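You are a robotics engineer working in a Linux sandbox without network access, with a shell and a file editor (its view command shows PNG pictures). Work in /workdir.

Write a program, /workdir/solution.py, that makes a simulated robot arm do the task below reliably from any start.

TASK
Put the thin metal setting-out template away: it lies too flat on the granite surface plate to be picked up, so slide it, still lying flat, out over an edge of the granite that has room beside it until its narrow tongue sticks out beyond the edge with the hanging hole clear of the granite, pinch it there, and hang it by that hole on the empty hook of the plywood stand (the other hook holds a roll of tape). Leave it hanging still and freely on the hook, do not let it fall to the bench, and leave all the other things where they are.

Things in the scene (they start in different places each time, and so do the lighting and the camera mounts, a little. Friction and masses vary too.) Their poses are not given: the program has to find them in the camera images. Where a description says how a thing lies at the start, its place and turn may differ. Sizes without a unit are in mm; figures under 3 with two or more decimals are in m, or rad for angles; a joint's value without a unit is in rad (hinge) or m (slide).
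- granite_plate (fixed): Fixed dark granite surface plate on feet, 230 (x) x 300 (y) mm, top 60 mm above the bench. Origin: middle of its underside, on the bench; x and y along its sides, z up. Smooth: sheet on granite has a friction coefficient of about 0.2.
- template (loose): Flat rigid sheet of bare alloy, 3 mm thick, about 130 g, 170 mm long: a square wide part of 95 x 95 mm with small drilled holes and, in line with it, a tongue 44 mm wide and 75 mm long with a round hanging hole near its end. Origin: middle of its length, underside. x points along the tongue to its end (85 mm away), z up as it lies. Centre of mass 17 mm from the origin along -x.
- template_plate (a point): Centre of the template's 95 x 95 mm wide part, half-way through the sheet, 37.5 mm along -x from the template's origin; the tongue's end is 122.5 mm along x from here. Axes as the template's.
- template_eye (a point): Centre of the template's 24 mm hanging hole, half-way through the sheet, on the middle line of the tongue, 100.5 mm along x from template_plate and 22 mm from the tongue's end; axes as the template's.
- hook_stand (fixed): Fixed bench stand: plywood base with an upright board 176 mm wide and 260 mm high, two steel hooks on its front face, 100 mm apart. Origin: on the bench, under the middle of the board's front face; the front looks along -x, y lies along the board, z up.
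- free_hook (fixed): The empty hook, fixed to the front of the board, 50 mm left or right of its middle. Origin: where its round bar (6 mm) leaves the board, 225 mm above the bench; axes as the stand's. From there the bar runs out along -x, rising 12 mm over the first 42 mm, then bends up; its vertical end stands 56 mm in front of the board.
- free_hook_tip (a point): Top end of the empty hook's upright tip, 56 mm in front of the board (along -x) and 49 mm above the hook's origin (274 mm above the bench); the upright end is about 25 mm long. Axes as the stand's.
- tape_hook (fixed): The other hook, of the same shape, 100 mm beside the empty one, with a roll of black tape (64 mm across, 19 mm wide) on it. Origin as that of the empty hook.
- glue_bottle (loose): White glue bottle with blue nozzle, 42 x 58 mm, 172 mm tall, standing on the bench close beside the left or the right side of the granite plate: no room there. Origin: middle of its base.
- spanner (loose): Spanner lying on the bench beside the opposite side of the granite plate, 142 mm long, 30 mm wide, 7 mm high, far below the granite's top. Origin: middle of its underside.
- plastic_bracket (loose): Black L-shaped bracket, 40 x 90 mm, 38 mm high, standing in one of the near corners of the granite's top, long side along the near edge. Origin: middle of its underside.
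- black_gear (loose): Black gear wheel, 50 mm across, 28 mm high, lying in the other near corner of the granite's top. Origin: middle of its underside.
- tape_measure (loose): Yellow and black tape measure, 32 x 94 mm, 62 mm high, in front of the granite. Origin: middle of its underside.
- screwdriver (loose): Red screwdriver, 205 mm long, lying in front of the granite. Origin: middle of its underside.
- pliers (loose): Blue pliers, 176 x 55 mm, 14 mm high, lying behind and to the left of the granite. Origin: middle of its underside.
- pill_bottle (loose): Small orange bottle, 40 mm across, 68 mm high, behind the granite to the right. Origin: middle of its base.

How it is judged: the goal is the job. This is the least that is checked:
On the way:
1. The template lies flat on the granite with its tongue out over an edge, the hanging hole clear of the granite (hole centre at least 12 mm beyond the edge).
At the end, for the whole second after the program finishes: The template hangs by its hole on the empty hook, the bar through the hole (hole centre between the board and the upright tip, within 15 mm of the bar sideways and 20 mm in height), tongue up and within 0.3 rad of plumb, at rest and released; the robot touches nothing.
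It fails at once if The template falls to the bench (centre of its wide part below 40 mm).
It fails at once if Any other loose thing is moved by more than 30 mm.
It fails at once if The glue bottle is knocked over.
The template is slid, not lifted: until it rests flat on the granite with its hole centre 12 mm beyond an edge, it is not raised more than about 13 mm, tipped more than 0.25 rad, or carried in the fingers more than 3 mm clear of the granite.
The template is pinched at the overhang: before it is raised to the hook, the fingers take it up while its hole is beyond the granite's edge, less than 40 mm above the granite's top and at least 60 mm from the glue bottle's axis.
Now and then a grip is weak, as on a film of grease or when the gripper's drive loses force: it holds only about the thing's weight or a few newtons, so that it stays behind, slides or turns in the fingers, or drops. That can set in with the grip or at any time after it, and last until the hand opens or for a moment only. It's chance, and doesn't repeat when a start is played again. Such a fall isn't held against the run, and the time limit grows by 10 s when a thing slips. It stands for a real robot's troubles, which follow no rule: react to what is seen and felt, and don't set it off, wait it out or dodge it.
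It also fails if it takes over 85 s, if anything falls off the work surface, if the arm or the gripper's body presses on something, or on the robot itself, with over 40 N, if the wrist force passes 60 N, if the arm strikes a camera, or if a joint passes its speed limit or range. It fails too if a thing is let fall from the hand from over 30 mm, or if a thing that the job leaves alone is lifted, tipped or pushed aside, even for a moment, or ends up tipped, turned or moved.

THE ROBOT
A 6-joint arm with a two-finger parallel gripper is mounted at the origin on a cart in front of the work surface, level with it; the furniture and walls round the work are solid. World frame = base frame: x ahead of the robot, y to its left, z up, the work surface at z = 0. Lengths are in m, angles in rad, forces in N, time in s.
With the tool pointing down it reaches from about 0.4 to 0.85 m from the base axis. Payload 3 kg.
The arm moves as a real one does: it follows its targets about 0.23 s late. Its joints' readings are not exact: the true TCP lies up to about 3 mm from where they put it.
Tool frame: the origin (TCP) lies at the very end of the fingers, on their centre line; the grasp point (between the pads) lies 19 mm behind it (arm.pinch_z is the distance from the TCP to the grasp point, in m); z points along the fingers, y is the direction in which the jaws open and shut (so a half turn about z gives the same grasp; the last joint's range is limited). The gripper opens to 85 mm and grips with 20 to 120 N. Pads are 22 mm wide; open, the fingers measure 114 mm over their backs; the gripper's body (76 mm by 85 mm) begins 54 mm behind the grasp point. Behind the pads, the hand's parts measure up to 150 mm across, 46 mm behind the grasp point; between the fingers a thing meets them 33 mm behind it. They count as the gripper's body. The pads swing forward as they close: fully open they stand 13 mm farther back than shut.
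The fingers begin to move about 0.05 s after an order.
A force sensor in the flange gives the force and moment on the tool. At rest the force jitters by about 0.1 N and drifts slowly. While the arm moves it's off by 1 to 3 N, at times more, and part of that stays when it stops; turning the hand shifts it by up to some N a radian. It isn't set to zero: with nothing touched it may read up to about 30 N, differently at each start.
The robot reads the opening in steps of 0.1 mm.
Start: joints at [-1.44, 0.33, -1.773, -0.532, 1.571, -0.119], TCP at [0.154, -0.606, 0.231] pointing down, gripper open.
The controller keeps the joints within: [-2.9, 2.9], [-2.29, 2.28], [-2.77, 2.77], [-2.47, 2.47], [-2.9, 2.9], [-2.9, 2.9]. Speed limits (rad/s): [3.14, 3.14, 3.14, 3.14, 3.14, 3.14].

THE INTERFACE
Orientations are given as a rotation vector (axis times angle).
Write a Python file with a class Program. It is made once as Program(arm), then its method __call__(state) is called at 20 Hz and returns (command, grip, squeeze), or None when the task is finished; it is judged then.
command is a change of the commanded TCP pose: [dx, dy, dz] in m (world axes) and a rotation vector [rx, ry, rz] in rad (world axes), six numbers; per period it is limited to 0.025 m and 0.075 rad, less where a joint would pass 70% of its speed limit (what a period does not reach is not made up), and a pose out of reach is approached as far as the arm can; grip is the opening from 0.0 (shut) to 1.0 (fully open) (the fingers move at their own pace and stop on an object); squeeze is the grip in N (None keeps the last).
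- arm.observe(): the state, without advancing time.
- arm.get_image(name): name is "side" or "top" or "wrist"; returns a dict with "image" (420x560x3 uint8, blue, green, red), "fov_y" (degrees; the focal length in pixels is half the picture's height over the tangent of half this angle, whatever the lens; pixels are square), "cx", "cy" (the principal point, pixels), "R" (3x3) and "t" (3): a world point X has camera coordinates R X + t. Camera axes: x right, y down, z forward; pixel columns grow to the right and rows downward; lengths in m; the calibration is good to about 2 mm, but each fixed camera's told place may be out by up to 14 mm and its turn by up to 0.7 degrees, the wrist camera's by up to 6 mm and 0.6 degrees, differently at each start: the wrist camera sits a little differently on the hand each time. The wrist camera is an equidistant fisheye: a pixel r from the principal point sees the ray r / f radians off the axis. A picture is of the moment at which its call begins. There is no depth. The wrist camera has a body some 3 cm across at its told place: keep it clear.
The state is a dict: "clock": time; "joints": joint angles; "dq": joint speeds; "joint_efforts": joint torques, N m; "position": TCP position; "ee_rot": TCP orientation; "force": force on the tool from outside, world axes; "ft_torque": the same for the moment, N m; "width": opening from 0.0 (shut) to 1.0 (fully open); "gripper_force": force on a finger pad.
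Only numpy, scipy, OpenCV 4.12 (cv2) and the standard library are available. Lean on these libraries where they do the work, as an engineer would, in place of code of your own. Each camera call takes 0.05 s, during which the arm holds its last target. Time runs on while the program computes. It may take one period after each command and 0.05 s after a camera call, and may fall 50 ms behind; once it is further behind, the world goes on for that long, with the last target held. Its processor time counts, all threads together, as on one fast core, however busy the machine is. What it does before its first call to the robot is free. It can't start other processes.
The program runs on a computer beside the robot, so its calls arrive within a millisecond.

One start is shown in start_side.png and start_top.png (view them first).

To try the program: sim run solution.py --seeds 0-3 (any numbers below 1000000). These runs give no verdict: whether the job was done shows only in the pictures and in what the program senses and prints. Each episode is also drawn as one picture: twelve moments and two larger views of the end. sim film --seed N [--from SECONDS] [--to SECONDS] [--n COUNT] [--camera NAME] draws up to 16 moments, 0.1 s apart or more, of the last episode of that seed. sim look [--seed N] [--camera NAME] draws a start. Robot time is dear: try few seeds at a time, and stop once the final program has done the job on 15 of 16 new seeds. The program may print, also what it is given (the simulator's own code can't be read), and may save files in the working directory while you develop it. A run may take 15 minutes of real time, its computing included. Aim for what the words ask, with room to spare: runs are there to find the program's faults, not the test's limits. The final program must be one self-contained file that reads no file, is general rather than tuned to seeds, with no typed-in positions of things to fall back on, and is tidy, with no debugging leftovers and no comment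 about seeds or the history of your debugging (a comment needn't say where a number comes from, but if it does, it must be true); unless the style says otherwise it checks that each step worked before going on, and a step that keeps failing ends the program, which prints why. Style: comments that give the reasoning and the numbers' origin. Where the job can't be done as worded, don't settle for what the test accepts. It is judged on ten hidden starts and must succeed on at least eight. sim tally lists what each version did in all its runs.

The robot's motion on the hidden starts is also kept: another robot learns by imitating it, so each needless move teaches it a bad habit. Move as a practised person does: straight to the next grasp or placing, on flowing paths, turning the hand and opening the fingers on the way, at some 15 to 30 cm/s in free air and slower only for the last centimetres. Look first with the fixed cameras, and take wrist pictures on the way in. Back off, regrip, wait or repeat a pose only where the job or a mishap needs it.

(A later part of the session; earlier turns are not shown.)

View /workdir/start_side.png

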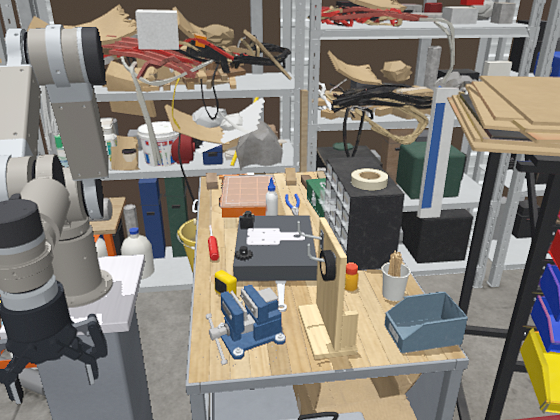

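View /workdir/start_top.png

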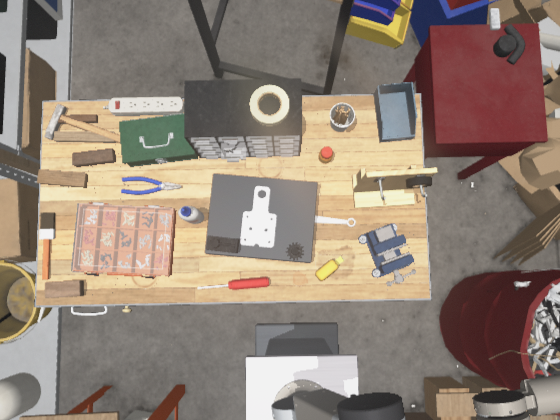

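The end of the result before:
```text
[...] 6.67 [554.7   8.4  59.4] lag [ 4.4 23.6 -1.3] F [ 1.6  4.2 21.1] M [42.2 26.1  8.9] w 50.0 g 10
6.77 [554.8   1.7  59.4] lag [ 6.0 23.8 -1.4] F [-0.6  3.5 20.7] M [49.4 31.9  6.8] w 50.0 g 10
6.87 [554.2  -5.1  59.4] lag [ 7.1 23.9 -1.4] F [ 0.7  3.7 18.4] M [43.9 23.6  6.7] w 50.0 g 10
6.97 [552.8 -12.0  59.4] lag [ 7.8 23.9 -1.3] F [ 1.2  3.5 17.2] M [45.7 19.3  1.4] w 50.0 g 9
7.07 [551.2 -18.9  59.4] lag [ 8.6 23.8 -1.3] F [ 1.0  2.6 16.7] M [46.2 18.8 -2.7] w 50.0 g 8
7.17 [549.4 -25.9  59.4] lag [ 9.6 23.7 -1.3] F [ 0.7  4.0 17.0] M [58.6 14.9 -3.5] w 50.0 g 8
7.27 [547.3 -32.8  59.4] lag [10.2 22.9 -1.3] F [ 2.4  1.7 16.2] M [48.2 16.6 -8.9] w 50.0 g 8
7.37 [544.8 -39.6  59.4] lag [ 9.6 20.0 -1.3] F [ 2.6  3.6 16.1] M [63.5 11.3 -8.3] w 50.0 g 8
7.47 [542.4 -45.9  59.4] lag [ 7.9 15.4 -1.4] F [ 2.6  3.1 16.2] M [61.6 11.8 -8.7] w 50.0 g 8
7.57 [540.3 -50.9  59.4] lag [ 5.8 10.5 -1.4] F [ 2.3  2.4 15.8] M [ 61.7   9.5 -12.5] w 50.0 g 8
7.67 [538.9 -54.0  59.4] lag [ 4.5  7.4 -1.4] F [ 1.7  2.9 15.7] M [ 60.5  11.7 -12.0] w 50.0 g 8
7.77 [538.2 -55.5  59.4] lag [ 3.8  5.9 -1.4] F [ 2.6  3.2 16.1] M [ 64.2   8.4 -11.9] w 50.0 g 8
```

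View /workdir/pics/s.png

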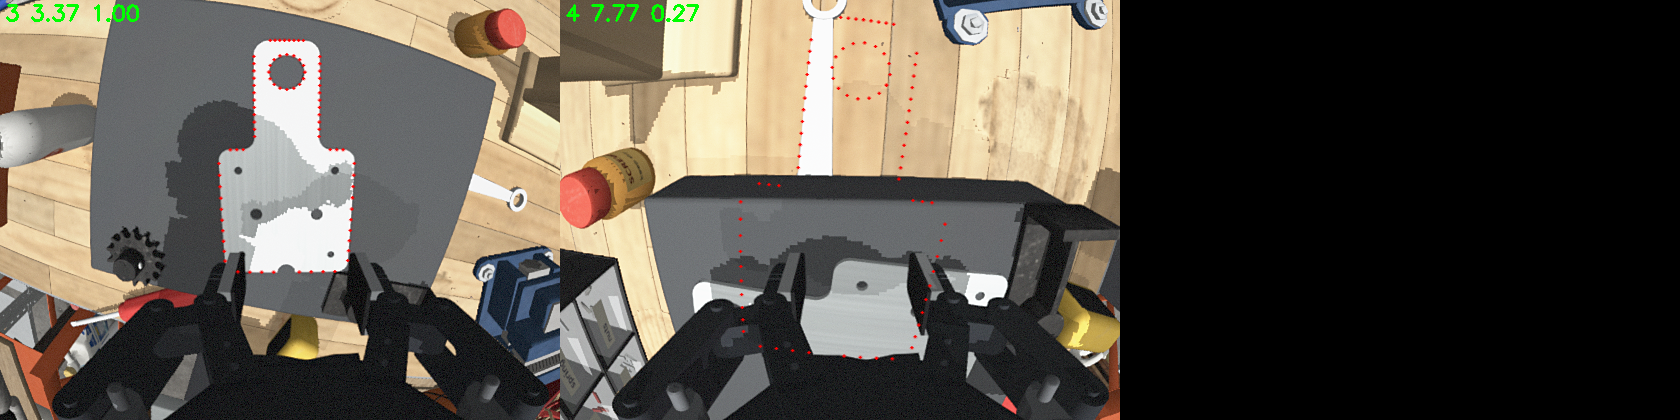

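```bash
cd /workdir; sim film --seed 5 --from 4.9 --to 8.0 --n 12 --camera wrist | tee /tmp/o; cp $(grep -o '/workdir.*png' /tmp/o) pics/f.png; python3 - <<'E'
import pickle,numpy as np
from scipy.spatial.transform import Rotation as R
np.set_printoptions(precision=2,suppress=True,linewidth=200)
log,_=pickle.load(open('data/log_5.pkl','rb'))
for l in log[::2]:
    if l['clock']>4.3:
        M=R.from_rotvec(l['ee_rot']).as_matrix(); print('%.2f'%l['clock'],M[2,:2]*1000,M.T@(l['force']-log[0]['force']),M.T@l['ft_torque'],l['gripper_force'])
E
```

View /workdir/pics/f.png

```text
picture: /workdir/pics/part_0_5.png
4.37 [1.1  0.33] [-1.57  2.62 -0.55] [-0.74 -0.14 -0.36] 0.0
4.47 [2.97 0.91] [-2.13  1.36 -0.62] [-0.71 -0.15 -0.34] 0.0
4.57 [4.87 1.49] [-1.93  2.79 -0.33] [-0.79 -0.15 -0.35] 0.0
4.67 [6.64 2.04] [-1.08  2.48 -0.58] [-0.77 -0.08 -0.34] 0.0
4.77 [4.16 1.25] [-2.33  2.81  0.18] [-0.79 -0.13 -0.36] 0.0
4.87 [3.08 0.94] [-2.54  2.36  0.19] [-0.79 -0.14 -0.36] 0.0
4.97 [4.16 1.28] [ -4.27   1.28 -10.64] [-0.67 -0.59 -0.34] 5.122972601093352
5.07 [5.62 1.7 ] [ -4.82   1.38 -15.6 ] [-0.61 -0.75 -0.37] 7.624552936758846
5.17 [6.54 1.85] [ -4.9    1.97 -18.37] [-0.57 -0.79 -0.46] 8.88610313180834
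5.27 [7.08 1.74] [ -4.19   1.34 -18.23] [-0.58 -0.6  -0.46] 9.154861131682992
5.37 [7.37 1.4 ] [ -3.86   1.78 -18.14] [-0.72 -0.52 -0.45] 9.132164781913161
5.47 [7.52 0.94] [ -4.02   2.19 -18.08] [-0.91 -0.51 -0.4 ] 9.331891844049096
5.57 [7.57 0.41] [ -4.56   2.38 -19.18] [-0.99 -0.65 -0.3 ] 9.835511441342533
5.67 [ 7.65 -0.26] [ -2.97   0.07 -17.46] [-0.68 -0.23 -0.25] 9.007836516830139
5.77 [ 7.68 -0.85] [ -1.71  -1.06 -16.84] [-0.59  0.06 -0.23] 8.368334866681835
5.87 [ 7.64 -1.45] [ -1.24  -1.65 -17.  ] [-0.45  0.13 -0.16] 8.297581204631754
5.97 [ 7.53 -2.04] [ -1.56  -1.63 -17.42] [-0.43  0.12 -0.1 ] 8.540739440359175
6.07 [ 7.34 -2.61] [ -1.09  -0.96 -17.81] [-0.48  0.08 -0.05] 8.75780952628702
6.17 [ 7.13 -3.13] [ -1.97  -2.17 -17.87] [-0.45  0.02 -0.03] 8.912348728626966
6.27 [ 6.87 -3.66] [ -2.65  -2.6  -16.76] [-0.45  0.04  0.03] 8.950336072593927
6.37 [ 6.58 -4.12] [ -1.92  -2.35 -17.53] [-0.42  0.05  0.07] 9.003196056000888
6.47 [ 6.29 -4.58] [ -1.43  -1.94 -17.48] [-0.39  0.07  0.1 ] 9.051619707606733
6.57 [ 5.94 -4.96] [ -2.14  -2.82 -20.03] [-0.33  0.04  0.13] 10.201200172305107
6.67 [ 5.6  -5.35] [ -2.04  -4.03 -21.08] [-0.29  0.01  0.19] 10.268937014043331
6.77 [ 5.21 -5.72] [ -3.06  -1.7  -20.69] [-0.29 -0.06  0.22] 10.321385529823601
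6.87 [ 4.75 -5.91] [ -2.72  -2.67 -18.42] [-0.26  0.06  0.22] 9.504716671071947
6.97 [ 4.32 -6.04] [ -2.44  -2.77 -17.21] [-0.2   0.08  0.27] 8.929396052844822
7.07 [ 3.84 -6.15] [ -1.96  -2.1  -16.67] [-0.19  0.09  0.31] 8.390079117380083
7.17 [ 3.42 -6.28] [ -3.47  -2.05 -16.99] [-0.11  0.    0.32] 8.183827470056713
7.27 [ 3.03 -6.39] [ -0.98  -2.91 -16.19] [-0.15  0.1   0.37] 8.06823672261089
7.37 [ 2.62 -6.46] [ -2.96  -3.37 -16.06] [-0.06 -0.03  0.37] 8.004953116178513
7.47 [ 2.31 -6.5 ] [ -2.63  -3.12 -16.24] [-0.07 -0.    0.37] 8.004330047406256
7.57 [ 2.02 -6.5 ] [ -2.18  -2.62 -15.74] [-0.05  0.    0.41] 7.942613158375025
7.67 [ 1.87 -6.5 ] [ -2.75  -1.95 -15.65] [-0.07  0.01  0.4 ] 7.918149218894541
7.77 [ 1.8  -6.51] [ -3.01  -2.9  -16.05] [-0.04 -0.02  0.4 ] 7.927228384651244
```

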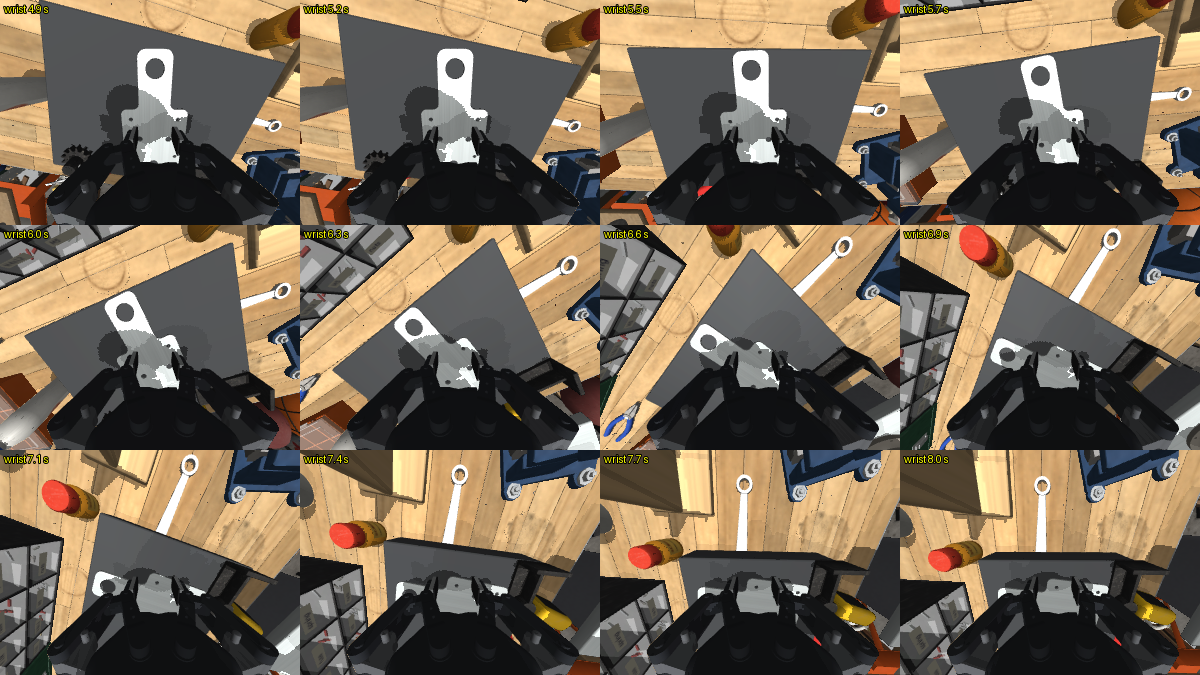

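```bash
cd /workdir; python3 - <<'E'
import pickle,numpy as np,sys
sys.path.insert(0,'dev')
from scipy.spatial.transform import Rotation as R
np.set_printoptions(precision=3,suppress=True,linewidth=200)
log,pics=pickle.load(open('data/log_5.pkl','rb'))
W=np.array([np.r_[R.from_rotvec(l['ee_rot']).inv().apply([l['force'],l['ft_torque']]).ravel()] for l in log]); Q=np.array([l['joints'] for l in log]); t=np.array([l['clock'] for l in log])
for k in range(0,len(t),3): print('%.2f q6 %.3f'%(t[k],Q[k,5]),W[k].round(2),'%.1f'%log[k]['gripper_force'])
log,pics=pickle.load(open('data/explore.pkl','rb'))
for l in log[140:195:5]: print(l['joints'][5].round(2),R.from_rotvec(l['ee_rot']).inv().apply([l['force'],l['ft_torque']]).ravel().round(2))
E
```

```text
0.00 q6 -0.119 [ 9.    0.76  1.83 -0.11  0.61  0.28] 0.0
0.32 q6 -0.119 [10.86  0.94  0.76 -0.11  0.7   0.32] 0.0
0.47 q6 -0.140 [10.02  2.15  1.86 -0.14  0.69  0.32] 0.0
0.62 q6 -0.179 [10.06  2.99  2.09 -0.22  0.67  0.28] 0.0
0.77 q6 -0.225 [ 9.41  3.33  2.42 -0.27  0.64  0.24] 0.0
0.92 q6 -0.269 [ 8.6   4.05  2.3  -0.32  0.64  0.2 ] 0.0
1.07 q6 -0.309 [ 7.56  6.29  1.22 -0.39  0.6   0.18] 0.0
1.22 q6 -0.342 [ 6.85  6.78  0.94 -0.44  0.55  0.12] 0.0
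1.37 q6 -0.369 [ 7.72  6.74  2.19 -0.49  0.48  0.1 ] 0.0
1.52 q6 -0.390 [ 8.11  8.22  2.   -0.55  0.53  0.07] 0.0
1.67 q6 -0.404 [ 5.95  7.93  2.55 -0.61  0.41 -0.02] 0.0
1.82 q6 -0.413 [ 5.49 10.5   1.99 -0.7   0.37 -0.05] 0.0
1.97 q6 -0.417 [ 4.1  10.62  1.13 -0.68  0.29 -0.11] 0.0
2.12 q6 -0.418 [ 3.44 11.35  2.27 -0.77  0.25 -0.14] 0.0
2.27 q6 -0.418 [ 2.17 11.55  1.2  -0.75  0.21 -0.19] 0.0
2.42 q6 -0.418 [-0.12 13.05  1.61 -0.76  0.06 -0.24] 0.0
2.57 q6 -0.420 [ 0.89 12.83  1.82 -0.8   0.02 -0.28] 0.0
2.72 q6 -0.422 [-1.29 11.54  1.47 -0.8  -0.04 -0.33] 0.0
2.87 q6 -0.413 [-2.63 11.52  2.26 -0.8  -0.08 -0.35] 0.0
3.07 q6 -0.362 [-2.79 11.83  1.73 -0.79 -0.12 -0.36] 0.0
3.22 q6 -0.323 [-0.89 11.75  0.63 -0.75 -0.06 -0.32] 0.0
3.37 q6 -0.304 [-1.68 10.86  0.68 -0.75 -0.08 -0.35] 0.0
3.57 q6 -0.301 [-1.8  11.56  0.83 -0.73 -0.12 -0.33] 0.0
3.72 q6 -0.301 [-2.19 11.25  2.   -0.74 -0.13 -0.35] 0.0
3.87 q6 -0.301 [-2.42 11.86  1.7  -0.74 -0.16 -0.36] 0.0
4.02 q6 -0.301 [-1.79 11.41  1.38 -0.76 -0.12 -0.33] 0.0
4.17 q6 -0.301 [-2.94 11.54  1.41 -0.78 -0.15 -0.35] 0.0
4.32 q6 -0.301 [-2.8  11.73  1.9  -0.78 -0.11 -0.36] 0.0
4.47 q6 -0.298 [-2.9  10.35  1.22 -0.71 -0.15 -0.34] 0.0
4.62 q6 -0.297 [-2.29 11.64  1.5  -0.8  -0.13 -0.35] 0.0
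4.77 q6 -0.296 [-3.09 11.81  2.03 -0.79 -0.13 -0.36] 0.0
4.92 q6 -0.295 [-4.51 10.99 -3.98 -0.79 -0.43 -0.39] 2.9
5.07 q6 -0.292 [ -5.57  10.38 -13.75  -0.61  -0.75  -0.37] 7.6
5.22 q6 -0.263 [ -5.28  10.92 -17.06  -0.55  -0.71  -0.46] 9.1
5.37 q6 -0.188 [ -3.68  10.81 -16.29  -0.72  -0.52  -0.45] 9.1
5.52 q6 -0.083 [ -3.77  10.7  -17.6   -0.92  -0.64  -0.34] 9.7
5.67 q6 0.028 [ -0.85   8.84 -15.61  -0.68  -0.23  -0.25] 9.0
5.82 q6 0.141 [  2.14   7.38 -16.08  -0.45   0.13  -0.2 ] 8.2
5.97 q6 0.255 [  2.56   6.41 -15.57  -0.43   0.12  -0.1 ] 8.5
6.12 q6 0.368 [  3.4    5.18 -14.87  -0.45   0.08  -0.03] 8.9
6.27 q6 0.477 [  3.29   4.2  -14.9   -0.45   0.04   0.03] 9.0
6.42 q6 0.583 [  4.17   3.06 -16.21  -0.33   0.01   0.06] 9.0
6.57 q6 0.686 [  5.24   2.38 -18.17  -0.33   0.04   0.13] 10.2
6.72 q6 0.783 [  5.31   2.39 -19.35  -0.35   0.01   0.2 ] 10.3
6.87 q6 0.877 [  5.64   0.72 -16.56  -0.26   0.06   0.22] 9.5
7.02 q6 0.967 [  6.71  -0.8  -14.68  -0.21   0.09   0.28] 8.6
7.17 q6 1.054 [  5.42  -0.52 -15.14  -0.11   0.     0.32] 8.2
7.32 q6 1.137 [  6.7   -1.68 -15.24  -0.13   0.07   0.34] 8.0
7.47 q6 1.212 [  6.39  -3.36 -14.38  -0.07  -0.     0.37] 8.0
7.62 q6 1.262 [  7.45  -2.85 -13.6   -0.09   0.07   0.39] 8.0
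7.77 q6 1.283 [  5.96  -3.95 -14.19  -0.04  -0.02   0.4 ] 7.9
0.06 [ 2.87  0.15 -0.75  0.01  0.04 -0.02]
0.16 [ 2.    0.13 -0.74 -0.01  0.03  0.  ]
0.32 [ 2.78 -1.51  0.48  0.02  0.04 -0.02]
0.55 [ 2.88 -0.44 -0.27  0.02  0.02 -0.02]
0.79 [ 2.17 -3.34 -0.44  0.04  0.03 -0.02]
1.02 [ 1.54 -2.93  0.69  0.04  0.02 -0.03]
1.21 [ 1.39 -3.    0.4   0.06  0.01 -0.01]
1.33 [ 1.06 -3.54  0.15  0.06  0.01 -0.03]
1.37 [ 0.75 -3.41  0.65  0.04 -0.   -0.04]
1.37 [ 0.56 -3.53 -0.43  0.04 -0.   -0.04]
1.33 [ 0.69 -3.35  0.24  0.07 -0.01 -0.02]
```

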